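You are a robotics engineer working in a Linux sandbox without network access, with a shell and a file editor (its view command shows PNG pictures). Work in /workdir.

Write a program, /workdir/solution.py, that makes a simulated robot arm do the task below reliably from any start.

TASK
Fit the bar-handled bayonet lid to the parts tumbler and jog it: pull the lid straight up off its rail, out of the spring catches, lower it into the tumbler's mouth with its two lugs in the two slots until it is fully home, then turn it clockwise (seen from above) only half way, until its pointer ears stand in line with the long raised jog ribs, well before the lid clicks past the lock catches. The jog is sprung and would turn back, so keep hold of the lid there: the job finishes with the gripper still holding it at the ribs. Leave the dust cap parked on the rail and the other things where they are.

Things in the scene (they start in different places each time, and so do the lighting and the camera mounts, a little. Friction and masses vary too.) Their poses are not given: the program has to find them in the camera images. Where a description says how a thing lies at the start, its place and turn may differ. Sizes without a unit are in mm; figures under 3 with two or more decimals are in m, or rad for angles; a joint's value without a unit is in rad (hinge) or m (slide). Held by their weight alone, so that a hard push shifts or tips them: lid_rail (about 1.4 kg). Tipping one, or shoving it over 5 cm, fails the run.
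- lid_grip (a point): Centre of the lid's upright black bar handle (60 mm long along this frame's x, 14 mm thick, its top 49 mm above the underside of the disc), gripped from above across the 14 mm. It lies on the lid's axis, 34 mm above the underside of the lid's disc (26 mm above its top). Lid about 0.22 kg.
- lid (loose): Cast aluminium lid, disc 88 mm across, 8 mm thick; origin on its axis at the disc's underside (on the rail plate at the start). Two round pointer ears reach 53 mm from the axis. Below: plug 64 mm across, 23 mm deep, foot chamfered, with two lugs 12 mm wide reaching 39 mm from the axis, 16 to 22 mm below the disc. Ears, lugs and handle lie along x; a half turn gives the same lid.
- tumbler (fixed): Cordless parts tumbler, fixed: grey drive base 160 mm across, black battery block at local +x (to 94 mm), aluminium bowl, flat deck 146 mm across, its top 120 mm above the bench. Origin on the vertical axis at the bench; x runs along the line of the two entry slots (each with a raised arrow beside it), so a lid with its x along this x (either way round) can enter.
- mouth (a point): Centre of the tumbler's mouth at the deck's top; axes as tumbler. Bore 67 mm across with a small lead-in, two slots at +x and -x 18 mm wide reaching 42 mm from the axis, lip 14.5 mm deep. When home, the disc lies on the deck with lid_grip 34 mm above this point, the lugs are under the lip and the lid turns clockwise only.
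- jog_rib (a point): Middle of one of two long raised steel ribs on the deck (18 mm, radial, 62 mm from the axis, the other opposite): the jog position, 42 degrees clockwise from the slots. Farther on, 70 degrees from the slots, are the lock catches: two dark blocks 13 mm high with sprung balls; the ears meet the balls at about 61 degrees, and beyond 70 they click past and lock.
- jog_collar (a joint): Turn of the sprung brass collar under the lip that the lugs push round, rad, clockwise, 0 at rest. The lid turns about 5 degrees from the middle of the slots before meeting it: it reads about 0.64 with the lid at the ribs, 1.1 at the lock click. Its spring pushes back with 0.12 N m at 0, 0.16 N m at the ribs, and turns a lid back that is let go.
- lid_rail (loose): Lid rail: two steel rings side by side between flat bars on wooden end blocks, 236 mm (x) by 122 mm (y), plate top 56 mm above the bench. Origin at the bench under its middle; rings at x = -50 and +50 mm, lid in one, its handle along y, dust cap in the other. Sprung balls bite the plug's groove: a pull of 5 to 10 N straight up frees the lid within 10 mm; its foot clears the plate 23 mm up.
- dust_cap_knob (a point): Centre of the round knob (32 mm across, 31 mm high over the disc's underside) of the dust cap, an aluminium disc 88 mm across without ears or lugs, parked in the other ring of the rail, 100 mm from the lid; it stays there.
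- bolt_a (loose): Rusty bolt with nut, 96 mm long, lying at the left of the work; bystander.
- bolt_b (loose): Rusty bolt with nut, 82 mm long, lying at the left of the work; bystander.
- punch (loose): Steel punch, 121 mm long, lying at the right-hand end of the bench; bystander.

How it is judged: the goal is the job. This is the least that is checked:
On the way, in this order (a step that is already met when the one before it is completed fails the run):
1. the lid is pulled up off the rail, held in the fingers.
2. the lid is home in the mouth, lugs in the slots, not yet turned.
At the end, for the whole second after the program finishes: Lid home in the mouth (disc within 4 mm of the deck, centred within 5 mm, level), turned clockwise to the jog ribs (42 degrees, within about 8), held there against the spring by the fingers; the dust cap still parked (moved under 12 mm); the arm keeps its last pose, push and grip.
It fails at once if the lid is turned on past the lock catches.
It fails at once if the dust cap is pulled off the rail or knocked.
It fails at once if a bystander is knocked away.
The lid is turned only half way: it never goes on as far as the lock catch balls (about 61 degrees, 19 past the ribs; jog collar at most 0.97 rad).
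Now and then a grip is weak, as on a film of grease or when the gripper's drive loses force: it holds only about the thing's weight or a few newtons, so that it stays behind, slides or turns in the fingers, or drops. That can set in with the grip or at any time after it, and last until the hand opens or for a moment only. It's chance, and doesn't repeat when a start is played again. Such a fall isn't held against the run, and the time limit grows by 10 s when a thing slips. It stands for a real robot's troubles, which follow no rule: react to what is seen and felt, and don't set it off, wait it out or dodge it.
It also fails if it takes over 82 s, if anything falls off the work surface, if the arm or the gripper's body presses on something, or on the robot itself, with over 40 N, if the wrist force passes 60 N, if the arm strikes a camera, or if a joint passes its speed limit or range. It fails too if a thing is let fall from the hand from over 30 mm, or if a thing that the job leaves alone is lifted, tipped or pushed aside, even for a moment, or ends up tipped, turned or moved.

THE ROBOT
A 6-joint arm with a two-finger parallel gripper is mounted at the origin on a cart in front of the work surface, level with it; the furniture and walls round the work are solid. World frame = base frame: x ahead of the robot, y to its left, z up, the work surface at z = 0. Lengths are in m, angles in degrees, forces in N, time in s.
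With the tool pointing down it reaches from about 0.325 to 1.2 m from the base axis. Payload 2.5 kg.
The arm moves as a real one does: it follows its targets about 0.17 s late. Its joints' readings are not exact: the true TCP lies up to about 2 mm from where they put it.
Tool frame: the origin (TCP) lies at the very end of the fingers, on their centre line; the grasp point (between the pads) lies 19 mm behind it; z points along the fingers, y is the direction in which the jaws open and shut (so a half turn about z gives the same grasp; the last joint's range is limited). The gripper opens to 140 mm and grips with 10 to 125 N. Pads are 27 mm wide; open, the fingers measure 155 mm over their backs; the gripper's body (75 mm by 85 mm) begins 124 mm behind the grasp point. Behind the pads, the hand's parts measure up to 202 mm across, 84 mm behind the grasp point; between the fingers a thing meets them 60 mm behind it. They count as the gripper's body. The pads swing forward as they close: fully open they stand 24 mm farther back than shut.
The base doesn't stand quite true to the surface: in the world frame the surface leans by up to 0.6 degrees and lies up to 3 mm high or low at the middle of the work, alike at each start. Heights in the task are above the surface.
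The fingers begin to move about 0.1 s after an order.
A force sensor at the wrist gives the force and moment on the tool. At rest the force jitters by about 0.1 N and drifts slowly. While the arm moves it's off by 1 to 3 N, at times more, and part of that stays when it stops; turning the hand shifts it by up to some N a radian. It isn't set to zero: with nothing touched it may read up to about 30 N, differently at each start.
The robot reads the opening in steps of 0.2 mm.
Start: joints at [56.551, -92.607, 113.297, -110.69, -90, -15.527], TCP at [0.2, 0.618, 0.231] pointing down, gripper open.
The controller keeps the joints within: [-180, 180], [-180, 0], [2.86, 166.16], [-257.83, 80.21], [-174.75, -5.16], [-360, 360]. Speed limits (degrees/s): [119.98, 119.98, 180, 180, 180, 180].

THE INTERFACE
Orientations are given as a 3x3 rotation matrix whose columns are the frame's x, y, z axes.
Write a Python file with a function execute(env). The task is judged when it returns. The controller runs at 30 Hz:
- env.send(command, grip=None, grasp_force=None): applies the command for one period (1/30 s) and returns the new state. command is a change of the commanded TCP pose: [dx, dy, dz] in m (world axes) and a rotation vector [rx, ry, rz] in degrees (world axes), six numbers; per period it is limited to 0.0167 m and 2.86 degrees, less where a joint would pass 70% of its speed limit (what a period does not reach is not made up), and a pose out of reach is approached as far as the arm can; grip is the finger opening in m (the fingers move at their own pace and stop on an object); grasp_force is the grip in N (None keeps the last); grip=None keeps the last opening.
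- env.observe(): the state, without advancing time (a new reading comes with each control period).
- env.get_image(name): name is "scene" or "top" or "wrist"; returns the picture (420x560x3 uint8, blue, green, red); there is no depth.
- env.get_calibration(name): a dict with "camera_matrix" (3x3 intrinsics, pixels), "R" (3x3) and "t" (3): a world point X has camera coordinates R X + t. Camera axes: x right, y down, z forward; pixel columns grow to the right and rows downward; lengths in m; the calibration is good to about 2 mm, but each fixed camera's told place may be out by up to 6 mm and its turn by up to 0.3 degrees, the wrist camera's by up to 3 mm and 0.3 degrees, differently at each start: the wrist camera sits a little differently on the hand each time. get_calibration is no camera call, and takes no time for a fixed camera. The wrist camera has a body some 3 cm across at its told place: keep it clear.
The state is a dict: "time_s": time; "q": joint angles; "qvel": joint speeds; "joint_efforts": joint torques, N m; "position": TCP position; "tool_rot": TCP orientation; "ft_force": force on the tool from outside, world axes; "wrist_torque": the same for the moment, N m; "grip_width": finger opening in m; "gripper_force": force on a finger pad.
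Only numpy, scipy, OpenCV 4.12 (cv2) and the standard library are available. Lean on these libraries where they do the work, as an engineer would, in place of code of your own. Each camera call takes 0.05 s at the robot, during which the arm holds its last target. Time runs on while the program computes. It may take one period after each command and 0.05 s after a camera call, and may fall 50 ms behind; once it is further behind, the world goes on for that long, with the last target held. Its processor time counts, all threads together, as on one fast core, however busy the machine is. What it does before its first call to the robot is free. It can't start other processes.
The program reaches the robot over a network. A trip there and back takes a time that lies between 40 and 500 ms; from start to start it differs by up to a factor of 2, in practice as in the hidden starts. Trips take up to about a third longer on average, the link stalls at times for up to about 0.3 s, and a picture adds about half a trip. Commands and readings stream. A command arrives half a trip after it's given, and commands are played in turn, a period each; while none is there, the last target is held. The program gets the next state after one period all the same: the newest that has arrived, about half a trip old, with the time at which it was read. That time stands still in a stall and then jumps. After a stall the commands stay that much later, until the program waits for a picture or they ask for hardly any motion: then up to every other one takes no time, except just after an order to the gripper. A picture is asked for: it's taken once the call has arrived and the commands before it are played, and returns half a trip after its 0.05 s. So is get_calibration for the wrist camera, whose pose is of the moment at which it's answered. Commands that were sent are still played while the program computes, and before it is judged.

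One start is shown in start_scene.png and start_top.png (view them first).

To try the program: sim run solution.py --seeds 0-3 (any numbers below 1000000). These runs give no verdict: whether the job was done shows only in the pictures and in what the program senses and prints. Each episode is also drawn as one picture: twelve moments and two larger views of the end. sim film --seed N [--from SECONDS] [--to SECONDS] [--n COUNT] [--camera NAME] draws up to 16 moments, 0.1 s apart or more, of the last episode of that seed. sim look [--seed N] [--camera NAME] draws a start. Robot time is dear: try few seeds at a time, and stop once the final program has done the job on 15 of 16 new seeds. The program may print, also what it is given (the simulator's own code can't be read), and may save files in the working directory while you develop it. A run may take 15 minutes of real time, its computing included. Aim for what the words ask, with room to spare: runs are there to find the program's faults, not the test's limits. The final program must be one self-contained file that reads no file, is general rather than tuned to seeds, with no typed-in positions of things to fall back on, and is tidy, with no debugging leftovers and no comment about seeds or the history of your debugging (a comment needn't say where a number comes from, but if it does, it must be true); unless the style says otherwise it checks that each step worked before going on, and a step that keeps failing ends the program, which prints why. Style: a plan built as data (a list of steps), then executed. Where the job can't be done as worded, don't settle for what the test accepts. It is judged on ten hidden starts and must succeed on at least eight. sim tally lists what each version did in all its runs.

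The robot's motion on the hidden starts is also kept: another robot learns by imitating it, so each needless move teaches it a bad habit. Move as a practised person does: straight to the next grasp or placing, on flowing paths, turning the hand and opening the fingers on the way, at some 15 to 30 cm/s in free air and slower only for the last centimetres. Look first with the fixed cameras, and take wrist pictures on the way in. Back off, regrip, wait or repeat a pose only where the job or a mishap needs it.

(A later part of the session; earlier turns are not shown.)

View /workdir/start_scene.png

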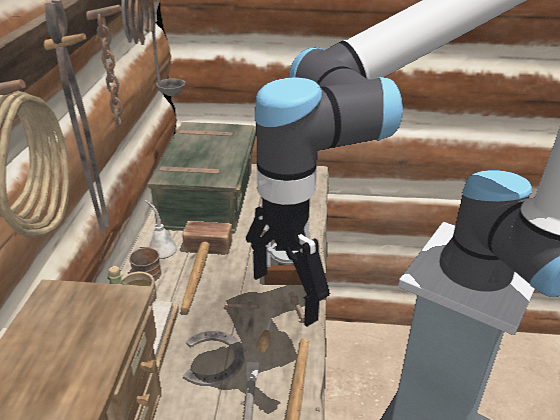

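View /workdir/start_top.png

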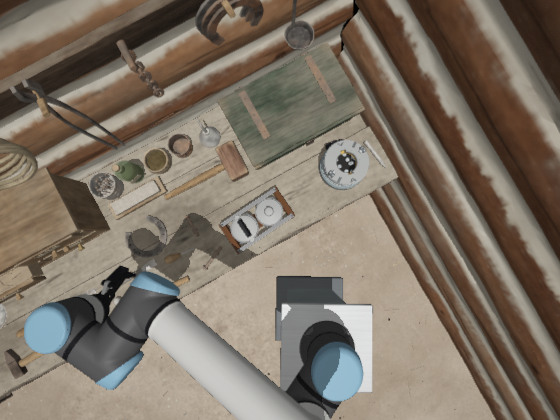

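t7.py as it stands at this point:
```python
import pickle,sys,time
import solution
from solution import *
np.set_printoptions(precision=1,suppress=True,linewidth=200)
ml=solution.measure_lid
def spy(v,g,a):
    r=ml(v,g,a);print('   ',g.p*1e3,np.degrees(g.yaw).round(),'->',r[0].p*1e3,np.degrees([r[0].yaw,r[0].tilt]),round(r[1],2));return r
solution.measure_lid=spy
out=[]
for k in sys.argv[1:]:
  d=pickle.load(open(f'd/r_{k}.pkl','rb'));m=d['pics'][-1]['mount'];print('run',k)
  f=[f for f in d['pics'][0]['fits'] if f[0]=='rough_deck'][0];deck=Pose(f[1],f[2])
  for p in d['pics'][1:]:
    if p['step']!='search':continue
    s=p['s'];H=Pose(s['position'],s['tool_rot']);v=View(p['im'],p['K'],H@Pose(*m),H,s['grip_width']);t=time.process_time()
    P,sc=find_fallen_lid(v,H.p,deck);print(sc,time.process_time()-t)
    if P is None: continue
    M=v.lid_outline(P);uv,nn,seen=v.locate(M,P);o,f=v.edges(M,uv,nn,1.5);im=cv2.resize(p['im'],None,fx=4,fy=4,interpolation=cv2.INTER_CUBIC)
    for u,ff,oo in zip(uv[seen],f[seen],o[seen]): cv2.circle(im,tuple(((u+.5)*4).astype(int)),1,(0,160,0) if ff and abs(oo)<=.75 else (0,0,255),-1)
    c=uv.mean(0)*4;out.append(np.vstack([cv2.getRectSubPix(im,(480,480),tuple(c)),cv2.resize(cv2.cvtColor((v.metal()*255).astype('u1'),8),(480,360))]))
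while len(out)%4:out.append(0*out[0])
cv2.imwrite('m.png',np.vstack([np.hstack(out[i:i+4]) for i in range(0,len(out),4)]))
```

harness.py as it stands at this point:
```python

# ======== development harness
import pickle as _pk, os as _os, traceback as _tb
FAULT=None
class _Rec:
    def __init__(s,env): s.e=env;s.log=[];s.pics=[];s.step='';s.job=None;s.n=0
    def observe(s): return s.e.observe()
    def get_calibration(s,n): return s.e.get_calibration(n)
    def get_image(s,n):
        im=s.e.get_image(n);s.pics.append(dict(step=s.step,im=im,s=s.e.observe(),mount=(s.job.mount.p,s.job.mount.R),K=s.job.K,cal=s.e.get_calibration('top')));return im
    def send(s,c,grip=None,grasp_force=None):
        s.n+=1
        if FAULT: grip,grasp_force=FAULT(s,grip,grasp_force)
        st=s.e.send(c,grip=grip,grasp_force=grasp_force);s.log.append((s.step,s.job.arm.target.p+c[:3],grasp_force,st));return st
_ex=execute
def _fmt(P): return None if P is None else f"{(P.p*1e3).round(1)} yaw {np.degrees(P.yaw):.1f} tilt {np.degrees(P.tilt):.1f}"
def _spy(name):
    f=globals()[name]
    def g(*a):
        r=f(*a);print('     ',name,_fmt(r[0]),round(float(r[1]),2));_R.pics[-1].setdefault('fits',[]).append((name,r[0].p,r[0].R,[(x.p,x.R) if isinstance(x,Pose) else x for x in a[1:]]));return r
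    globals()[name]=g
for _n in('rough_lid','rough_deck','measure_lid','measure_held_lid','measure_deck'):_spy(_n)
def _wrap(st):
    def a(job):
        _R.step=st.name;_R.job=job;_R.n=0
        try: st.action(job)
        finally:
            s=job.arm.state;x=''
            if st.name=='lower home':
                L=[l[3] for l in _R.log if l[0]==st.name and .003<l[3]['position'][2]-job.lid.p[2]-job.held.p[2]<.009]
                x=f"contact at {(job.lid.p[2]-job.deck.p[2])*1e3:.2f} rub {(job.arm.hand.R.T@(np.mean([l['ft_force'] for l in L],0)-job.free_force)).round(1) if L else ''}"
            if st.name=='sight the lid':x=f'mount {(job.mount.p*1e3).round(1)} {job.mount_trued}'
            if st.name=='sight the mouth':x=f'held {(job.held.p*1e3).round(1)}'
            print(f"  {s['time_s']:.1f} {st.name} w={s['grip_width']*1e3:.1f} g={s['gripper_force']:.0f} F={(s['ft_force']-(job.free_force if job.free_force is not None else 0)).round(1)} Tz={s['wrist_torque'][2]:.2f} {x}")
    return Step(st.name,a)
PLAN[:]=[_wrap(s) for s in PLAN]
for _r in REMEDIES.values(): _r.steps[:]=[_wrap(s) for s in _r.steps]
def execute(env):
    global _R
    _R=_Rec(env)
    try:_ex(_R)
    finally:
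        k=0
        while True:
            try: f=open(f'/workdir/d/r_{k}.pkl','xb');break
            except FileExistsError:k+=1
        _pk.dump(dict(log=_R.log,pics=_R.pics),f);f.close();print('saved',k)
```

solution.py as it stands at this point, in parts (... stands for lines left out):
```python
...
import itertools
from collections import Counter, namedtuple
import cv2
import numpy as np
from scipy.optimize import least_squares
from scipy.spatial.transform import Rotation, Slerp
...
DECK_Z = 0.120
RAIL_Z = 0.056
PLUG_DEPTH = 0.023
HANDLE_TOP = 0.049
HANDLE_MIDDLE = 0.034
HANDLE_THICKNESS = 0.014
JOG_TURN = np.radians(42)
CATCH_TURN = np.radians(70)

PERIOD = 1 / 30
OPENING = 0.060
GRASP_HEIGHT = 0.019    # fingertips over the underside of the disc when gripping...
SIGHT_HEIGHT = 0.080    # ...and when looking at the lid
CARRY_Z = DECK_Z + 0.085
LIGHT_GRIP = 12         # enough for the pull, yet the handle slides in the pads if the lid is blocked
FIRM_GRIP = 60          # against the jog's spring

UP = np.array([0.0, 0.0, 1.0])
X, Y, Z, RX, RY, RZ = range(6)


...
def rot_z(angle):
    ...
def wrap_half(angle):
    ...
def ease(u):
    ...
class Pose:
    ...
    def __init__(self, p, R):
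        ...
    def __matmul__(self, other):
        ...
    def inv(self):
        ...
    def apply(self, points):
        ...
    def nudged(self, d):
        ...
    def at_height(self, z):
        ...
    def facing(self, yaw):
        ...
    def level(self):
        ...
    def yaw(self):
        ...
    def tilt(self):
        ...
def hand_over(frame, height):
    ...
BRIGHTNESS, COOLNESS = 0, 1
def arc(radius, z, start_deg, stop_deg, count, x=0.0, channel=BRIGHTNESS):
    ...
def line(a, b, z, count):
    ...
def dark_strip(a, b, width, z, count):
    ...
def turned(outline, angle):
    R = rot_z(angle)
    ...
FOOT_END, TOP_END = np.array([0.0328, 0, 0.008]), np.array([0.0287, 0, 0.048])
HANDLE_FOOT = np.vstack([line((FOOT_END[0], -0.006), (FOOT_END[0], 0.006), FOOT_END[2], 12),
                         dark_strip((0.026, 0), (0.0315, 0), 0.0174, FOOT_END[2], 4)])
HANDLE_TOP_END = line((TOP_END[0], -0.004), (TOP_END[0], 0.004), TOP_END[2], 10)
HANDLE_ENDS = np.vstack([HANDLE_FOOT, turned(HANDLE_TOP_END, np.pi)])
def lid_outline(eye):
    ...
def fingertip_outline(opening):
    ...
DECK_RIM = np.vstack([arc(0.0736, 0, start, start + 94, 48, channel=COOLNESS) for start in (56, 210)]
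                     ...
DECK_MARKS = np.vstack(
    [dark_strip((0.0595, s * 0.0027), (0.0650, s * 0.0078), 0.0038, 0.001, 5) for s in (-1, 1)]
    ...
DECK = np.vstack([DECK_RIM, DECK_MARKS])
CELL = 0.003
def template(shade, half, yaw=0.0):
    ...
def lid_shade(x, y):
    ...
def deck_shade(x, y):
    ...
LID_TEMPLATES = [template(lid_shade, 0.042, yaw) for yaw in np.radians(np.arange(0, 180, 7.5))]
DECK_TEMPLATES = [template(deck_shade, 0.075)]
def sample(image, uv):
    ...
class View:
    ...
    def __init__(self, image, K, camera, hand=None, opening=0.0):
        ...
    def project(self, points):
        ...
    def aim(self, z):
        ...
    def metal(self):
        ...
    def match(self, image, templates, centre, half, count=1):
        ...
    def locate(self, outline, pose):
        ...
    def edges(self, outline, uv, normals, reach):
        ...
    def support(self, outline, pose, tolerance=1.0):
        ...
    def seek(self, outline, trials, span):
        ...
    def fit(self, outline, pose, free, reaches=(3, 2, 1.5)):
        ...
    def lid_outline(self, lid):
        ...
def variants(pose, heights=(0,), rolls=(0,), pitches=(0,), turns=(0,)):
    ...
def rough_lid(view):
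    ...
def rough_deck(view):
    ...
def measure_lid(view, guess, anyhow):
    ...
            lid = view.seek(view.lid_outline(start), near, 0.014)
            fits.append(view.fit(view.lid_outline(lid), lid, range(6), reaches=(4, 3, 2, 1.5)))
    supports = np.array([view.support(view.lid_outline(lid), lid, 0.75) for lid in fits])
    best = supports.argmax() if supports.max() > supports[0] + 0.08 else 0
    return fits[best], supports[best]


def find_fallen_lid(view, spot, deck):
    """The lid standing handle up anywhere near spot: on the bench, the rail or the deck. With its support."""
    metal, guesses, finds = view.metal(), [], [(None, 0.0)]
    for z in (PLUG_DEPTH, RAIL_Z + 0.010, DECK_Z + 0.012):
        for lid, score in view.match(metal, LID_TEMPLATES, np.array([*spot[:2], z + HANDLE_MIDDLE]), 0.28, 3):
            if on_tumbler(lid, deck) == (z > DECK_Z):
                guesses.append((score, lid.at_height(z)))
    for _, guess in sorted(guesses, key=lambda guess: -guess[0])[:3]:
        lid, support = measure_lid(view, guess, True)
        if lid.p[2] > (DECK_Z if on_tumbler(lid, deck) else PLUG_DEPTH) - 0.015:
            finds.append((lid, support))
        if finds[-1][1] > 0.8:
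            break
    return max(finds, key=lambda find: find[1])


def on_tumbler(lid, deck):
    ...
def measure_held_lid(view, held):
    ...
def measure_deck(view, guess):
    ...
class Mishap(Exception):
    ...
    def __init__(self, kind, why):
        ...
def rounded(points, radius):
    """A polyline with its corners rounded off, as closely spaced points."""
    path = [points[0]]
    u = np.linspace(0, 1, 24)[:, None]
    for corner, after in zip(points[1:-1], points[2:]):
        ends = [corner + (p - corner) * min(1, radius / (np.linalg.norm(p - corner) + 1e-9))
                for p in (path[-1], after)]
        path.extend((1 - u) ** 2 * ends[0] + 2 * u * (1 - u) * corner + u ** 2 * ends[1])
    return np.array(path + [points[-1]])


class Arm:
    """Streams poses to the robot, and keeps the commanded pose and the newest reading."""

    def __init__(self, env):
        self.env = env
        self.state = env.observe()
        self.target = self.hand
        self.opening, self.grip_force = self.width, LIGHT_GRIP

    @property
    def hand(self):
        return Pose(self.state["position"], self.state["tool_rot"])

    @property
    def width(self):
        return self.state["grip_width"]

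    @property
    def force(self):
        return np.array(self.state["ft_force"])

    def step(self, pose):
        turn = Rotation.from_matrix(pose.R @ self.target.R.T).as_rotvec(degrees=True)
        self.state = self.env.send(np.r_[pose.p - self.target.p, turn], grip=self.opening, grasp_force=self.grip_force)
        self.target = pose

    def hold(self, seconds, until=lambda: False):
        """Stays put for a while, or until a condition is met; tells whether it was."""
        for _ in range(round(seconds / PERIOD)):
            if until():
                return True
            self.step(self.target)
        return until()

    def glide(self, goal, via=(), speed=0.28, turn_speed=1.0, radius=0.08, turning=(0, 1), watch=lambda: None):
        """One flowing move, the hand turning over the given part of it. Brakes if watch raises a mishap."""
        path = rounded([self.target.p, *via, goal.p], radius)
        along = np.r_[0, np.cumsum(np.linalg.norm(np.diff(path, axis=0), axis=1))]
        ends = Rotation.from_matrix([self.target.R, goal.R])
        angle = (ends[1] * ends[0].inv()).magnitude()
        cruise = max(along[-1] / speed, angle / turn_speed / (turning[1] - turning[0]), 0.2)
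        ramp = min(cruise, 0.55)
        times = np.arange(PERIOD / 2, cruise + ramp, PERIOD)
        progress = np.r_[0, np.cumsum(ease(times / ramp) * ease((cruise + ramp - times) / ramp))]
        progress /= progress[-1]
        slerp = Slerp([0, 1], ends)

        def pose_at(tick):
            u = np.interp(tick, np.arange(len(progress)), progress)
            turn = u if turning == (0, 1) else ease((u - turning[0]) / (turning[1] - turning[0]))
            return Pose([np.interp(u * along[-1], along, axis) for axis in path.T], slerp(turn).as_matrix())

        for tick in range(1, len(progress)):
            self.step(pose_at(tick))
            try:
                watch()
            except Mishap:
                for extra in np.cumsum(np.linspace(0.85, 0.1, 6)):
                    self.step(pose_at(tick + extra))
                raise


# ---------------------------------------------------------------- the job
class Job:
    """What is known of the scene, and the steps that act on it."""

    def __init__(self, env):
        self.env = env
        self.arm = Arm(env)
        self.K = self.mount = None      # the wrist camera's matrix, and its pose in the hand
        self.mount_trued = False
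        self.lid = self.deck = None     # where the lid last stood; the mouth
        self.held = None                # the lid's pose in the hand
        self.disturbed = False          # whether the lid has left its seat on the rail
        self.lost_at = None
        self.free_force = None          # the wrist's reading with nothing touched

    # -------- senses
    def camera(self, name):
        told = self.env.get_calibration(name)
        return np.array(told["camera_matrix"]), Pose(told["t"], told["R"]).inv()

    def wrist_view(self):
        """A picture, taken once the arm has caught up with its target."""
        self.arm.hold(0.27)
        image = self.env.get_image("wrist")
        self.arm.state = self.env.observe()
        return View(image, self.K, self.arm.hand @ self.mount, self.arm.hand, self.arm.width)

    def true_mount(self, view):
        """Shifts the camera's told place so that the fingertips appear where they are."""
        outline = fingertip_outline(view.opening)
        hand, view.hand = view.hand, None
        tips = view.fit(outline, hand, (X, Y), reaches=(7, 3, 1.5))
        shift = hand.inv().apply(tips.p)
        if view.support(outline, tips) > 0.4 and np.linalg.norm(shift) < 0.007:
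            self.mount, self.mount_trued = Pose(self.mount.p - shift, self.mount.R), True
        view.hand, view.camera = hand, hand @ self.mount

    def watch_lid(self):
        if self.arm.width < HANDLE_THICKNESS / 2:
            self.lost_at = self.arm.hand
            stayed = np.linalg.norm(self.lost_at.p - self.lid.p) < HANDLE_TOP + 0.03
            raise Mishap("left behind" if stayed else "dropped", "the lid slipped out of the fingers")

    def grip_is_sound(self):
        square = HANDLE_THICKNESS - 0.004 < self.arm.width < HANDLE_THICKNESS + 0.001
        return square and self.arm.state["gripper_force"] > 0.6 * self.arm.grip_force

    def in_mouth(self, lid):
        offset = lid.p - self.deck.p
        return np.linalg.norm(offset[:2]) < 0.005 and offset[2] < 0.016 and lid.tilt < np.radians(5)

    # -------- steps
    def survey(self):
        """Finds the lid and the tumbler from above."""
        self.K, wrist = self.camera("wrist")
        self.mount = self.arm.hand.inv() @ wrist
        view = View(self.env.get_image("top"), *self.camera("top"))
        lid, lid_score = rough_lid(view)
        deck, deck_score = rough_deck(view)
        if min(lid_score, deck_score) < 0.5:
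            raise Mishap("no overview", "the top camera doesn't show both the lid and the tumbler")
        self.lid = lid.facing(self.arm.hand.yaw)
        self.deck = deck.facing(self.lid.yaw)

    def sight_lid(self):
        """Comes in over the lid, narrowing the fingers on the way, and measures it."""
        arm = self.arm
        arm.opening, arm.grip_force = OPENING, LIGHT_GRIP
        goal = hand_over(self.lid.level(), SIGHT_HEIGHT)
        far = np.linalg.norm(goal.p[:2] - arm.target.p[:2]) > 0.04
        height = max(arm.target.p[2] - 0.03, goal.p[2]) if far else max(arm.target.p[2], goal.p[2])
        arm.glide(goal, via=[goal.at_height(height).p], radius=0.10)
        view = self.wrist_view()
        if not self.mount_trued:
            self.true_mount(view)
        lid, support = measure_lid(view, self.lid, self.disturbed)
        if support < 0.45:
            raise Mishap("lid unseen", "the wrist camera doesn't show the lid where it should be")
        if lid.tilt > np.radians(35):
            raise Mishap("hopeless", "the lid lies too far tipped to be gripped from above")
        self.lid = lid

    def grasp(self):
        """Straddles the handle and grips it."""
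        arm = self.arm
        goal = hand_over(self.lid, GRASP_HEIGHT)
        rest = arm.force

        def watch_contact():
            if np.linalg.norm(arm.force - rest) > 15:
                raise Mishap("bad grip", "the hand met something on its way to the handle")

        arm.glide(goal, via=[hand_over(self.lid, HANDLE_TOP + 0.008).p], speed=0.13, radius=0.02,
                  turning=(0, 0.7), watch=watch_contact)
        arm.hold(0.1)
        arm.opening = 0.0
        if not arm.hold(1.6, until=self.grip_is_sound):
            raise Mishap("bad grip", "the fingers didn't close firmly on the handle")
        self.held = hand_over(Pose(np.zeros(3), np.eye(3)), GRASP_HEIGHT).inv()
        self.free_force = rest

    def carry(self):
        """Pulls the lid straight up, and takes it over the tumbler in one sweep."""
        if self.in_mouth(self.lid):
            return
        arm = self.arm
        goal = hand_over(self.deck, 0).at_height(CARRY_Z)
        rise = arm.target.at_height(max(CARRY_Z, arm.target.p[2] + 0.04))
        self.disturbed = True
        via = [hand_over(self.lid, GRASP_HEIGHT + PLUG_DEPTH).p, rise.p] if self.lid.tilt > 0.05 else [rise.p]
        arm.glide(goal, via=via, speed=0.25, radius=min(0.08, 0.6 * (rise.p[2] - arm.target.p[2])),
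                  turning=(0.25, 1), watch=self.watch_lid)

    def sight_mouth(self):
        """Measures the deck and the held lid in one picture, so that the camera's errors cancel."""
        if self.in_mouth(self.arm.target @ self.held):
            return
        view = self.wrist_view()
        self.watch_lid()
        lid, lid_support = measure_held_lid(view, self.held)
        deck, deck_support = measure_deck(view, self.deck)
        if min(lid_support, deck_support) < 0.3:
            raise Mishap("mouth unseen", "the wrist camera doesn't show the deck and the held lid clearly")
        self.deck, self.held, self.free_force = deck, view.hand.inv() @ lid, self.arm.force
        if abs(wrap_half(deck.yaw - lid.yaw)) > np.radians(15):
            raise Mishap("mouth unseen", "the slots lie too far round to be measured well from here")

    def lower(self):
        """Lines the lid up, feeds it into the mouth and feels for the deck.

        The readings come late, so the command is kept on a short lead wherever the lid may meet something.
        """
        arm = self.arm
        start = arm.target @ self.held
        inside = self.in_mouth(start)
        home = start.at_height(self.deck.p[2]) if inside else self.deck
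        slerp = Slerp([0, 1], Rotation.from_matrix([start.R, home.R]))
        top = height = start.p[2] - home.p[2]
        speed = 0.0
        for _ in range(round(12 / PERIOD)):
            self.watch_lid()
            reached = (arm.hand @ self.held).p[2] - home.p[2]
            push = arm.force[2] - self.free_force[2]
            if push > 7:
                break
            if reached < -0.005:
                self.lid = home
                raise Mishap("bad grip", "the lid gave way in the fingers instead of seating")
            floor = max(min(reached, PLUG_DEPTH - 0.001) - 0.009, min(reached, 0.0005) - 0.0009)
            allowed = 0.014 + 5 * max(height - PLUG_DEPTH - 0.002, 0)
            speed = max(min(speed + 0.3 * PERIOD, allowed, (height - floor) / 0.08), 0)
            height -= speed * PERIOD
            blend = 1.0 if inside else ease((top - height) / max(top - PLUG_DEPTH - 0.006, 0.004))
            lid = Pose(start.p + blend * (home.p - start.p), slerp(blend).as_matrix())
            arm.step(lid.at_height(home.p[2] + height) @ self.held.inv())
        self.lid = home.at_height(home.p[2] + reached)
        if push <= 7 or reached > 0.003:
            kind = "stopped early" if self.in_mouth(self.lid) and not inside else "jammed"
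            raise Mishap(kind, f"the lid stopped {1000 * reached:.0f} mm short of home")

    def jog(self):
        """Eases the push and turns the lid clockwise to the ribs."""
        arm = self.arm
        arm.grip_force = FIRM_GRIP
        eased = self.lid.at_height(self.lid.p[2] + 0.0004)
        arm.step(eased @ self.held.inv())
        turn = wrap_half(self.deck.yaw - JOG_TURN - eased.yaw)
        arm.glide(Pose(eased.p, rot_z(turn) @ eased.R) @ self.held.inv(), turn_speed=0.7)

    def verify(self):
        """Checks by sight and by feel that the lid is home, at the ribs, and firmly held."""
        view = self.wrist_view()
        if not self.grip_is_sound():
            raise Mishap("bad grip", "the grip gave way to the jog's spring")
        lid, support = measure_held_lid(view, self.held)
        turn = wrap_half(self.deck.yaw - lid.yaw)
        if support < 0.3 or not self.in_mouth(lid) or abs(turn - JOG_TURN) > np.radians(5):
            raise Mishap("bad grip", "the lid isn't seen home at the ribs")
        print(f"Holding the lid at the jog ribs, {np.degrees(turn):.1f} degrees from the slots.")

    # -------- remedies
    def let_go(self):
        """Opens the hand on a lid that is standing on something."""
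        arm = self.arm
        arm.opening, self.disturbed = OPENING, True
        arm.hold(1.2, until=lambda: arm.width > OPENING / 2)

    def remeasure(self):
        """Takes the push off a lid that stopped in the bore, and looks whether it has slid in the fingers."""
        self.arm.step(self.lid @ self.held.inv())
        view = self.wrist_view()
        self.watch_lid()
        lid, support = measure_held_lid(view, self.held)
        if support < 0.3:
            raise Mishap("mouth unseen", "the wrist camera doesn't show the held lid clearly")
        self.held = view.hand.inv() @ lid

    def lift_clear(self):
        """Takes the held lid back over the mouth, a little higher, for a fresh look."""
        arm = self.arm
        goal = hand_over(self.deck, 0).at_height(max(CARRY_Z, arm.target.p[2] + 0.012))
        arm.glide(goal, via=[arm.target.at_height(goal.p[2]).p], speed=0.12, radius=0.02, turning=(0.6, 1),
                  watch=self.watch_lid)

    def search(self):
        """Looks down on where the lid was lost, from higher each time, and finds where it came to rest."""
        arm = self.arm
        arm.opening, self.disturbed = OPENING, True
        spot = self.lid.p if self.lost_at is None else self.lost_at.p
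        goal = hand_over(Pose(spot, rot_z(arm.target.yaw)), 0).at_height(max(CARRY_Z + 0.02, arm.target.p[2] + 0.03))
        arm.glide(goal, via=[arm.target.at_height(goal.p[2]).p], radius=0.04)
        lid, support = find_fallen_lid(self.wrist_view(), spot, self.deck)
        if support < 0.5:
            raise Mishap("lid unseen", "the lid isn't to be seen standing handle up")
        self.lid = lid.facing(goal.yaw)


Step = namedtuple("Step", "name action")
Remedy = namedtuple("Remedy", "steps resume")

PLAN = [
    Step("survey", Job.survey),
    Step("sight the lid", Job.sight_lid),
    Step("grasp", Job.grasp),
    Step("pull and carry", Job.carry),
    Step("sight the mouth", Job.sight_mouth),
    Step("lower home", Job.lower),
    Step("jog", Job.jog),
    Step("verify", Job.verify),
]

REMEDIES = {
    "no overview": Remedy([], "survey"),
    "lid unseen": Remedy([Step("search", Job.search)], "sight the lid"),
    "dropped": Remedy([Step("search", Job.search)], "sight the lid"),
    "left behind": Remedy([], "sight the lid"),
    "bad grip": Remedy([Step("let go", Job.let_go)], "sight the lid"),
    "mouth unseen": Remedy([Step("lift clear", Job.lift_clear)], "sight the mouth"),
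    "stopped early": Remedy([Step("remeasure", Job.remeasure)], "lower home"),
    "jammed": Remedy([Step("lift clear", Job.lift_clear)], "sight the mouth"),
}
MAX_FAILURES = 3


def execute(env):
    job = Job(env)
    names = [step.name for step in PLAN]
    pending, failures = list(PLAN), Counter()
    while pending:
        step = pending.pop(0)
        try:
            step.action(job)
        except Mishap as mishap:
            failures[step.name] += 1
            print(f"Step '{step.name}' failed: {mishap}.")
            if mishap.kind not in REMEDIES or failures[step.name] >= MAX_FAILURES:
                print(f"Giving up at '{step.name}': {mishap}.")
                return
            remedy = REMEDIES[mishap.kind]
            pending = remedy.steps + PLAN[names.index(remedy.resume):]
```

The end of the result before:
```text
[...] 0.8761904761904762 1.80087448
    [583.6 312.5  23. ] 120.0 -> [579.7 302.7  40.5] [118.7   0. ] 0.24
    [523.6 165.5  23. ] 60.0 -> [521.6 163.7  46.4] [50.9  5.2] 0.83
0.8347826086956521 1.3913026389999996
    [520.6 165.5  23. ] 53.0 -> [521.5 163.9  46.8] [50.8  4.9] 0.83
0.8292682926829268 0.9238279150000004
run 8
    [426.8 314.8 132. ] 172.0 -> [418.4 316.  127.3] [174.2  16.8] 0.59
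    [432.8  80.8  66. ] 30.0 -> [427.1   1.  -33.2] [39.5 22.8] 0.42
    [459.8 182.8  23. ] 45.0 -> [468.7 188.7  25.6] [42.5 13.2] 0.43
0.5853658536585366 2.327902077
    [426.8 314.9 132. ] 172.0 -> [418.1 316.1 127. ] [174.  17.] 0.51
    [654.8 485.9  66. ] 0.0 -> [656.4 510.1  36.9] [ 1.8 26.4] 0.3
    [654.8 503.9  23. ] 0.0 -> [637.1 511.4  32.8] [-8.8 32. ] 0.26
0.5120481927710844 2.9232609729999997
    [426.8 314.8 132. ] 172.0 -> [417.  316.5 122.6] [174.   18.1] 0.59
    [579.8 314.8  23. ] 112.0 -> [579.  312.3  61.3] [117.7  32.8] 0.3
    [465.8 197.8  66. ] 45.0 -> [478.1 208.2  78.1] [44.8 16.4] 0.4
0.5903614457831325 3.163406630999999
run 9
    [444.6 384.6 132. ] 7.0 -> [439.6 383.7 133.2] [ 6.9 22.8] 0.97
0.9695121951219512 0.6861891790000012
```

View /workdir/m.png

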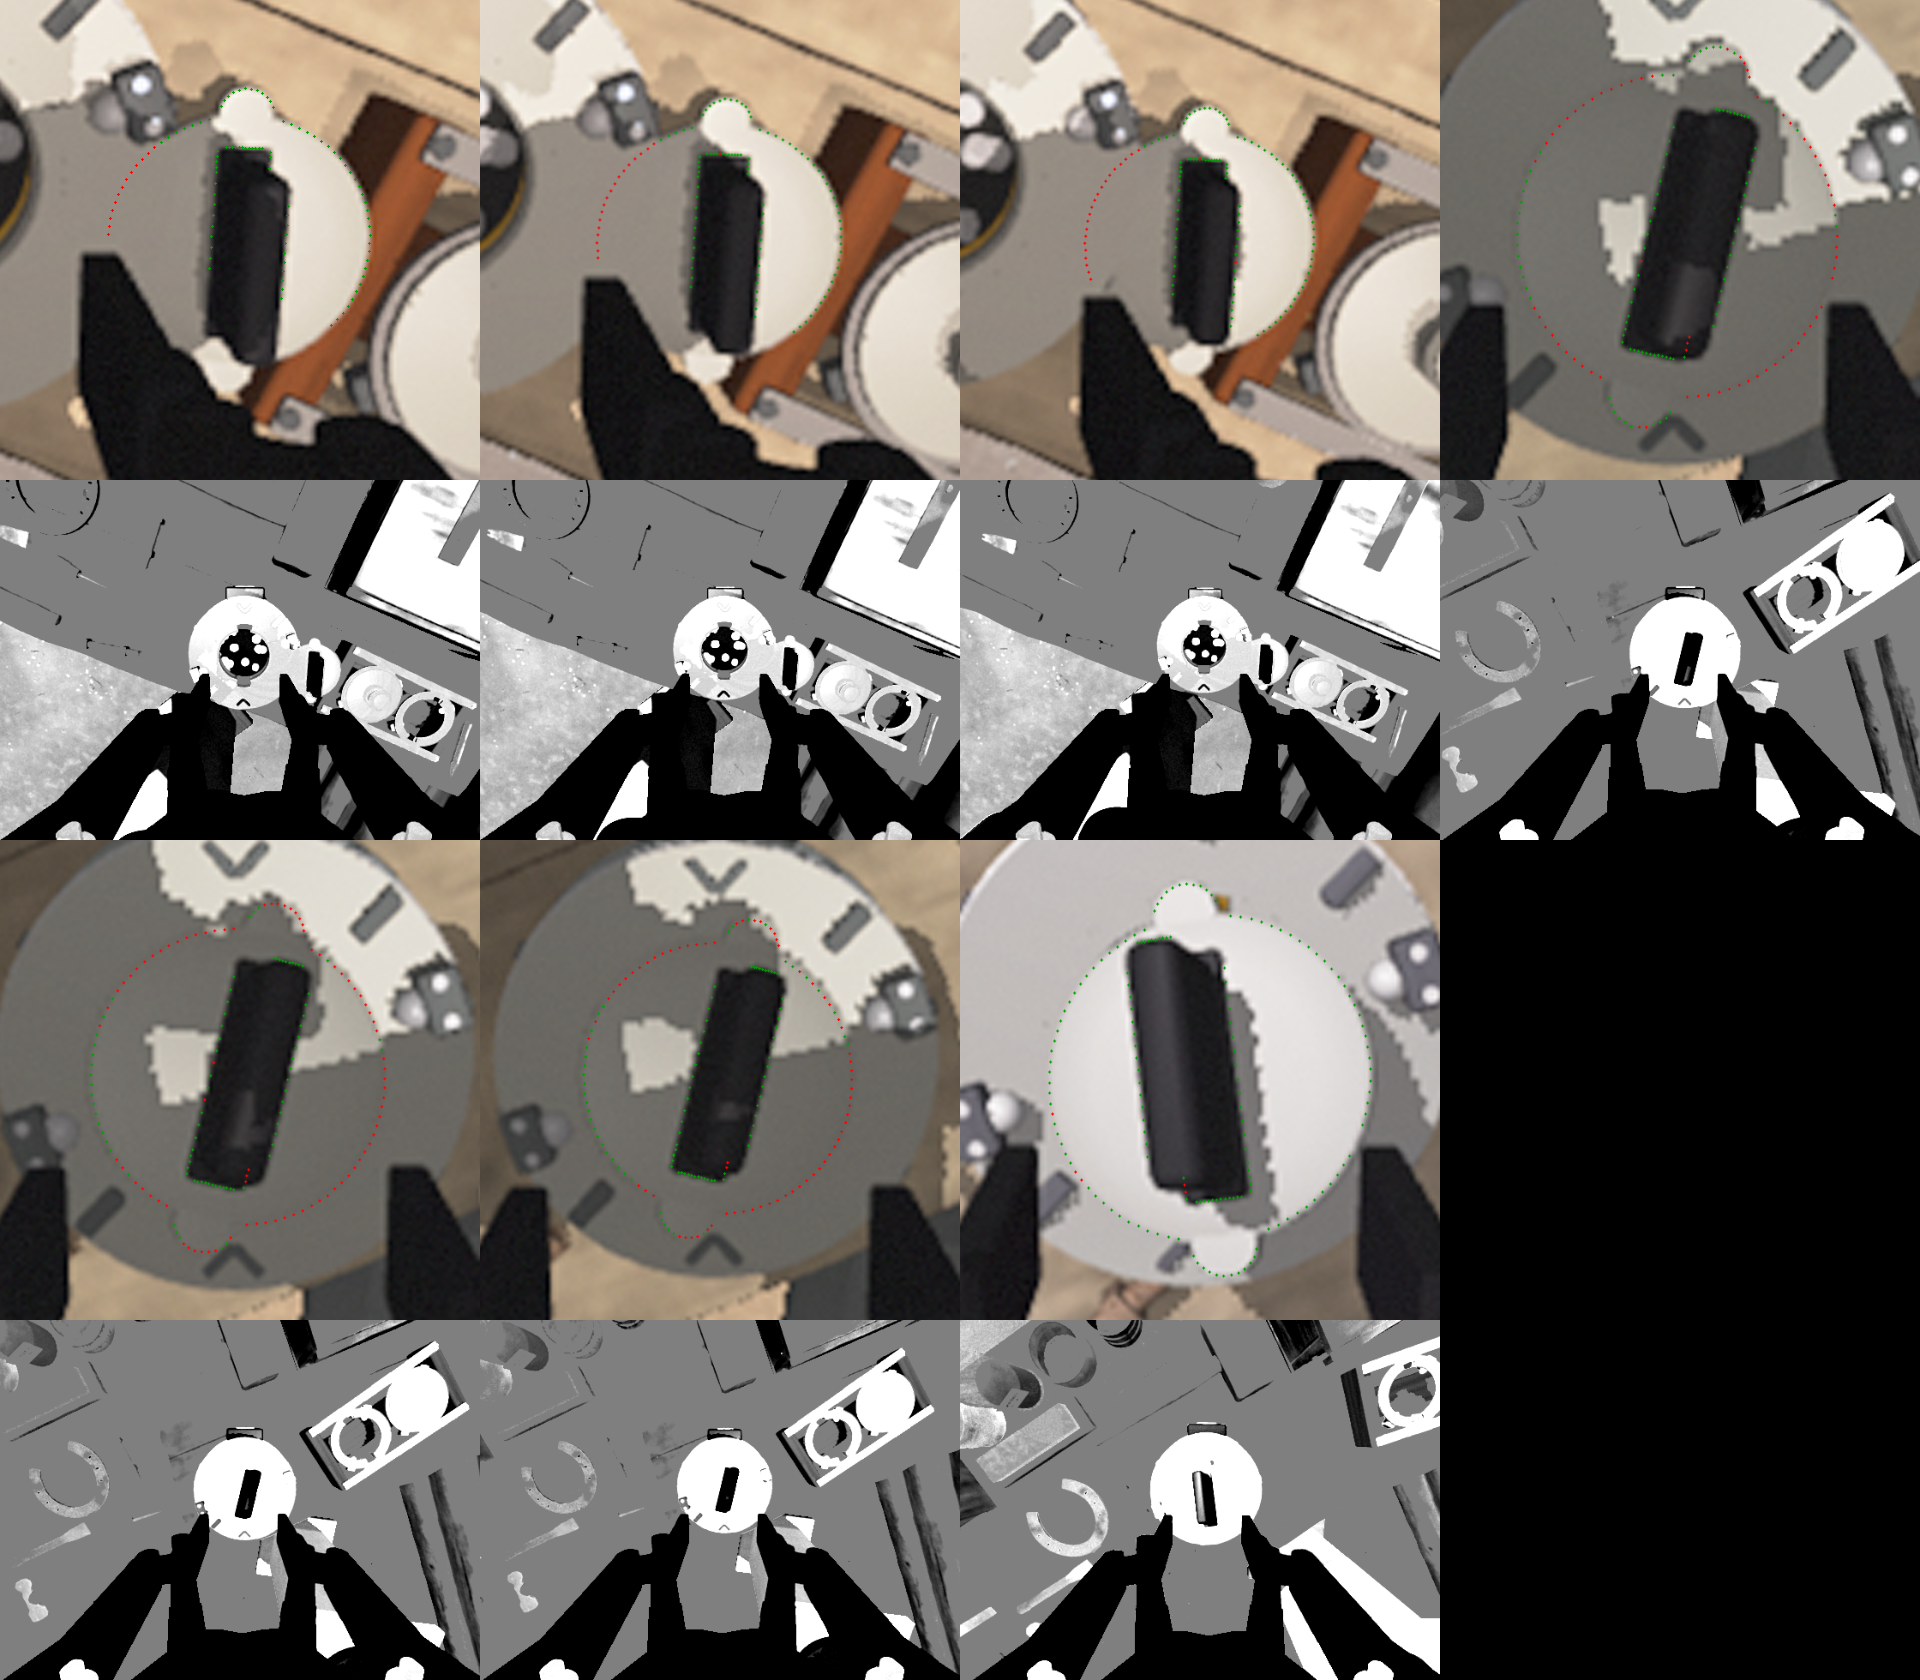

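```bash
cd /workdir; python3 - <<'E'
s=open('solution.py').read()
def rep(a,b,n=1):
    global s
    assert s.count(a)==n,a
    s=s.replace(a,b)
rep('''HANDLE_MIDDLE]), 0.28, 3):
            if on_tumbler(lid, deck) == (z > DECK_Z):
''','''HANDLE_MIDDLE]), 0.28, 6):
            beside_handle = sample(metal, view.project(lid.apply(flanks))).mean(axis=1)
            if on_tumbler(lid, deck) == (z > DECK_Z) and beside_handle.min() > 0.7:
''')
rep('''    metal, guesses, finds = view.metal(), [], [(None, 0.0)]
''','''    metal, guesses, finds = view.metal(), [], [(None, 0.0)]
    flanks = np.array([[(x, y, 0) for x in np.linspace(-0.018, 0.018, 9)] for y in (-0.021, 0.021)])
''')
rep('''def find_fallen_lid''','''def measure_seated_lid(view, guess):
    """The lid lying home in the mouth at some turn short of the ribs, with its support."""
    lid = view.seek(view.lid_outline(guess), variants(guess.level(), turns=range(-48, 12, 3)), 0.004)
    lid = view.fit(view.lid_outline(lid), lid, (X, Y, RZ))
    return lid, view.support(view.lid_outline(lid), lid)


def find_fallen_lid''')
rep('''        lid, support = measure_lid(view, self.lid, self.disturbed)
        if support < 0.45:
''','''        if self.in_mouth(self.lid):
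            lid, support = measure_seated_lid(view, self.deck.facing(self.lid.yaw))
        else:
            lid, support = measure_lid(view, self.lid, self.disturbed)
        if support < (0.3 if self.in_mouth(lid) else 0.45):
''')
rep('''        goal = hand_over(self.lid.level(), SIGHT_HEIGHT)
''','''        goal = hand_over(self.lid.level(), max(SIGHT_HEIGHT, CLEAR_Z - self.lid.p[2]))
''')
rep("CARRY_Z = DECK_Z + 0.085\n","CLEAR_Z = DECK_Z + 0.025  # fingertips above everything on the deck\nCARRY_Z = DECK_Z + 0.085\n")
rep('''        goal = hand_over(self.lid, GRASP_HEIGHT)
        rest = arm.force
''','''        arm.opening = HANDLE_THICKNESS + 0.022
        height = GRASP_HEIGHT + (0.004 if self.lid.tilt > TILTED else 0)
        goal = hand_over(self.lid, height)
        rest = arm.force
''')
rep("hand_over(Pose(np.zeros(3), np.eye(3)), GRASP_HEIGHT).inv()","goal.inv() @ self.lid")
rep("if self.lid.tilt > 0.05 else","if self.lid.tilt > TILTED else")
rep("lid.tilt < np.radians(5)","lid.tilt < TILTED")
rep("PERIOD = 1 / 30\n","TILTED = np.radians(5)\n\nPERIOD = 1 / 30\n")
rep("CATCH_TURN = np.radians(70)\n\n","CATCH_TURN = np.radians(70)\n")
rep("[hand_over(self.lid, GRASP_HEIGHT + PLUG_DEPTH).p, rise.p]","[arm.target.p + PLUG_DEPTH * self.lid.R[:, 2], rise.p]")
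rep("if reached < -0.005:","if reached < -0.0035:")
rep('''@ self.held.inv(), turn_speed=0.7)
''','''@ self.held.inv(), turn_speed=0.7, watch=watch_jaws)
''')
rep('''        arm = self.arm
        arm.grip_force = FIRM_GRIP
''','''        arm = self.arm

        def watch_jaws():
            if arm.width > HANDLE_THICKNESS + 0.004:
                raise Mishap("bad grip", "the lid didn't follow the turn and pried the fingers apart")

        arm.grip_force = FIRM_GRIP
''')
rep('''"""Checks by sight and by feel that the lid is home, at the ribs, and firmly held."""''','''"""Checks that the grip is firm and square, and that the lid in it is seen home at the ribs."""''')
rep('''namedtuple("Step", "name action")''','''namedtuple("Step", "name action tries", defaults=[3])''')
rep('Job.grasp)','Job.grasp, tries=5)');rep('Job.carry)','Job.carry, tries=6)');rep('Job.lower)','Job.lower, tries=5)');rep('Job.jog)','Job.jog, tries=4)');rep('Job.verify)','Job.verify, tries=4)');rep('Job.sight_mouth)','Job.sight_mouth, tries=4)')
rep("MAX_FAILURES = 3\n","");rep(">= MAX_FAILURES",">= step.tries")
open('solution.py','w').write(s)
h=open('harness.py').read()
h=h.replace("return Step(st.name,a)","return st._replace(action=a)").replace("'measure_deck')","'measure_deck','measure_seated_lid')")
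open('harness.py','w').write(h)
E
python3 t7.py 6 8 9
cat > mk.sh <<'E'
cat solution.py harness.py > dev.py
cat dev.py - > fa.py <<'X'
_done=[0]
def FAULT(r,g,f):
    if r.step=='pull and carry' and r.n==42 and not _done[0]: _done[0]=1
    if 0<_done[0]<7: _done[0]+=1; return .025,f
    return g,f
X
cat dev.py - > fb.py <<'X'
_done=[0]
def FAULT(r,g,f):
    if r.step=='sight the mouth' and not _done[0]: _done[0]=1
    if 0<_done[0]<7: _done[0]+=1; return .03,f
    return g,f
X
cat dev.py - > fc.py <<'X'
_done=[0]
def FAULT(r,g,f):
    if r.step=='jog' and r.n==20 and not _done[0]: _done[0]=1
    if _done[0]==1 and r.step in('jog','verify'): return .034,f
    if _done[0]==1: _done[0]=2
    return g,f
_sm=PLAN[4].action;_k=[0]
def _bad(job):
    _sm(job)
    if not _k[0]: _k[0]=1;job.deck=job.deck.nudged([0,0,0,0,0,.2])
PLAN[4]=PLAN[4]._replace(action=_bad)
X
E
sh mk.sh; sim run fa.py --seeds 8 ; sim run fb.py --seeds 10; sim run fc.py --seeds 12
```

```text
run 6
    [523.6 165.5  23. ] 60.0 -> [521.4 163.5  47.8] [51.2  5.1] 0.88
0.8761904761904762 0.49755254699999996
    [523.6 165.5  23. ] 60.0 -> [521.6 163.7  46.4] [50.9  5.2] 0.83
0.8347826086956521 0.5061456310000001
    [520.6 165.5  23. ] 53.0 -> [521.5 163.9  46.8] [50.8  4.9] 0.83
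0.8292682926829268 0.5247336689999997
run 8
    [426.8 314.8 132. ] 172.0 -> [418.4 316.  127.3] [174.2  16.8] 0.59
0.5853658536585366 0.638427648
    [426.8 314.9 132. ] 172.0 -> [418.1 316.1 127. ] [174.  17.] 0.51
0.5120481927710844 0.6260368150000004
    [426.8 314.8 132. ] 172.0 -> [417.  316.5 122.6] [174.   18.1] 0.59
0.5903614457831325 0.6734205840000005
run 9
    [444.6 384.6 132. ] 7.0 -> [439.6 383.7 133.2] [ 6.9 22.8] 0.97
0.9695121951219512 0.6163933959999994
seed 8: stopped at 16.20 s: the force at the wrist passed 60 N (16.2 s, 0.68 s of it while the program computed)
  peaks (forces smoothed over 0.04 s; joint_speed as a share of its limit): {'wrist_N': 60.02, 'joint_speed': 0.36}
  printed:
          rough_lid [607.5  -6.   56. ] yaw 30.0 tilt 0.0 0.77
          rough_deck [457.6 258.6 120. ] yaw 52.0 tilt 0.0 0.83
      0.0 survey w=139.9 g=0 F=[-0.1  0.4  6.4] Tz=-0.01 
          measure_lid [613.6  -8.1  55.7] yaw 27.1 tilt 0.0 0.86
      5.6 sight the lid w=60.0 g=0 F=[-0.7  1.5  6.4] Tz=-0.02 mount [  74.8   -0.3 -224.6] True
      7.5 grasp w=13.5 g=13 F=[ 0.7 -0.5 -1.1] Tz=-0.02 
      9.7 pull and carry w=21.1 g=0 F=[-0.4 -1.8  0.4] Tz=-0.02 
      10.8 sight the mouth w=0.0 g=0 F=[ 0.4 -0.7  0.1] Tz=-0.01 held [ 0.  0. 19.]
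    Step 'sight the mouth' failed: the lid slipped out of the fingers.
          measure_lid [514.9 167.1  67.5] yaw 43.9 tilt 24.5 0.84
      12.2 search w=60.0 g=0 F=[ 0.  -0.6  0.1] Tz=-0.02 
          measure_lid [516.4 166.5  63.8] yaw 46.1 tilt 20.6 0.77
      14.4 sight the lid w=60.0 g=0 F=[ 0.1 -0.4 -0. ] Tz=-0.02 mount [  74.8   -0.3 -224.6] True
      16.0 grasp w=36.0 g=10 F=[  4.8 -14.2  24.5] Tz=-0.19 
    saved 10
seed 8 drawn, picture: /workdir/pics/film_16_8.png
1 run
seed 10: ran (26.2 s, 0.54 s of it while the program computed)
  peaks (forces smoothed over 0.04 s; joint_speed as a share of its limit): {'wrist_N': 16.87, 'joint_speed': 0.43}
  printed:
          rough_lid [516.2 143.2  56. ] yaw 45.0 tilt 0.0 0.84
          rough_deck [417.8 317.8 120. ] yaw 8.0 tilt 0.0 0.84
      0.0 survey w=139.9 g=0 F=[ 2.5 13.1  7.6] Tz=0.32 
          measure_lid [519.4 140.3  53.7] yaw 43.2 tilt 0.0 0.88
      4.7 sight the lid w=60.0 g=0 F=[ 2.6 13.3  7.7] Tz=0.12 mount [  75.1    1.1 -224.7] True
      6.6 grasp w=13.5 g=14 F=[-1.   0.4  0.3] Tz=0.11 
      8.3 pull and carry w=13.5 g=13 F=[-0.5  0.3 -2.1] Tz=-0.05 
      9.4 sight the mouth w=0.0 g=0 F=[ 0.3  0.  -0.1] Tz=-0.17 held [ 0.  0. 19.]
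    Step 'sight the mouth' failed: the lid slipped out of the fingers.
          measure_lid [417.9 317.4 115.4] yaw 5.9 tilt 0.0 0.59
          measure_lid [454.1 321.4 120. ] yaw 6.0 tilt 0.0 0.36
      10.7 search w=60.0 g=0 F=[ 0.2  0.3 -0.2] Tz=-0.18 
          measure_seated_lid [419.1 317.1 120. ] yaw 5.6 tilt 0.0 0.58
      12.5 sight the lid w=60.0 g=0 F=[0.4 0.1 0.2] Tz=-0.20 mount [  75.1    1.1 -224.7] True
      14.1 grasp w=13.5 g=13 F=[0.  0.7 1.7] Tz=-0.20 
      14.1 pull and carry w=13.5 g=13 F=[0.  0.7 1.7] Tz=-0.20 
      14.1 sight the mouth w=13.5 g=13 F=[0.  0.7 1.7] Tz=-0.20 held [ 0.  0. 19.]
      17.7 lower home w=13.5 g=13 F=[-0.1  0.1  1. ] Tz=-0.19 contact at 0.00 rub 
    Step 'lower home' failed: the lid gave way in the fingers instead of seating.
      18.3 let go w=36.0 g=0 F=[-0.   0.1 -0.2] Tz=-0.21 
          measure_seated_lid [418.9 317.3 120. ] yaw 6.0 tilt 0.0 0.57
      19.8 sight the lid w=60.0 g=0 F=[ 0.   0.  -0.3] Tz=-0.20 mount [  75.1    1.1 -224.7] True
      21.5 grasp w=13.5 g=12 F=[ 0.5  0.2 -1.4] Tz=-0.20 
      21.5 pull and carry w=13.5 g=12 F=[ 0.5  0.2 -1.4] Tz=-0.20 
      21.5 sight the mouth w=13.5 g=12 F=[ 0.5  0.2 -1.4] Tz=-0.20 held [ 0.  0. 19.]
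      22.2 lower home w=13.5 g=13 F=[-1.6 -0.6  8. ] Tz=-0.20 contact at 0.09 rub 
      23.7 jog w=11.7 g=59 F=[-1.1 -3.9  2.4] Tz=-0.18 
          measure_held_lid [418.6 317.6 116.1] yaw -34.0 tilt 0.0 1.0
    Holding the lid at the jog ribs, 42.0 degrees from the slots.
      24.7 verify w=11.7 g=59 F=[ 0.7 -0.8 -1. ] Tz=-0.28 
    saved 11
seed 10 drawn, picture: /workdir/pics/film_17_10.png
1 run
seed 12: stopped at 22.97 s: the force at the wrist passed 60 N (22.97 s, 0.14 s of it while the program computed)
  peaks (forces smoothed over 0.04 s; joint_speed as a share of its limit): {'wrist_N': 61.04, 'joint_speed': 0.25}
  printed:
          rough_lid [468.4 259.9  56. ] yaw 15.0 tilt 0.0 0.87
          rough_deck [600.7  14.  120. ] yaw 10.0 tilt 0.0 0.83
      0.0 survey w=139.9 g=0 F=[ 3.   9.8 -2.5] Tz=-0.37 
          measure_lid [469.  258.   55.3] yaw 18.2 tilt 0.0 0.88
      4.4 sight the lid w=60.0 g=0 F=[ 3.1 10.3 -2.5] Tz=-0.09 mount [  73.4   -1.  -224.6] True
      6.2 grasp w=13.5 g=13 F=[ 1.3  0.2 -0.2] Tz=-0.10 
      8.3 pull and carry w=13.5 g=13 F=[ 0.6 -1.5 -2.7] Tz=-0.05 
          measure_held_lid [599.7  14.4 186. ] yaw 10.0 tilt 0.0 0.97
          measure_deck [603.6  12.5 123.2] yaw 9.4 tilt 0.0 0.92
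      9.3 sight the mouth w=13.5 g=13 F=[0. 0. 0.] Tz=-0.04 held [-0.8 -0.4 18.7]
      11.1 lower home w=13.5 g=14 F=[-1.3  0.1  9.3] Tz=-0.10 contact at 20.27 rub [-0.1  0.3  0.3]
    Step 'lower home' failed: the lid stopped 20 mm short of home.
      11.9 lift clear w=13.5 g=14 F=[-0.1  0.3 -1.3] Tz=-0.12 
          measure_held_lid [603.7  13.3 192. ] yaw 20.9 tilt 0.0 1.0
          measure_deck [603.2  12.9 124.1] yaw 9.5 tilt 0.0 0.91
      13.0 sight the mouth w=13.5 g=14 F=[0. 0. 0.] Tz=-0.10 held [ 0.5 -0.6 12.7]
      15.0 lower home w=13.5 g=15 F=[-2.6 -0.2  8.9] Tz=-0.03 contact at 18.80 rub [ 0.1 -0.1 -0.8]
    Step 'lower home' failed: the lid stopped 19 mm short of home.
      15.9 lift clear w=13.5 g=16 F=[ 0.4 -0.4 -0.2] Tz=-0.03 
          measure_held_lid [601.8  13.4 196.4] yaw 9.4 tilt 0.0 1.0
          measure_deck [603.5  12.9 123.4] yaw 9.5 tilt 0.0 0.93
      16.9 sight the mouth w=13.5 g=16 F=[0. 0. 0.] Tz=-0.04 held [-1.2 -0.6  8.4]
      18.8 lower home w=13.5 g=17 F=[-5.5 -2.2  7.1] Tz=-0.04 contact at 19.64 rub [-0.3 -0.1 -0.5]
    Step 'lower home' failed: the lid stopped 20 mm short of home.
      19.8 lift clear w=13.5 g=19 F=[-0.1 -0.6 -1. ] Tz=-0.04 
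          measure_held_lid [599.1  12.9 199.1] yaw 9.5 tilt 0.0 1.0
          measure_deck [603.3  12.9 123.3] yaw 9.5 tilt 0.0 0.94
      20.8 sight the mouth w=13.5 g=19 F=[0. 0. 0.] Tz=-0.02 held [-4.1 -0.6  5.6]
      22.7 lower home w=13.5 g=20 F=[-8.3 -2.7  9.9] Tz=-0.04 contact at 19.40 rub [-0.5  0.2 -0.9]
    Step 'lower home' failed: the lid stopped 19 mm short of home.
      22.7 lift clear w=13.5 g=20 F=[-8.3 -2.7  9.9] Tz=-0.04 
    saved 12
seed 12 drawn, picture: /workdir/pics/film_18_12.png
1 run
```

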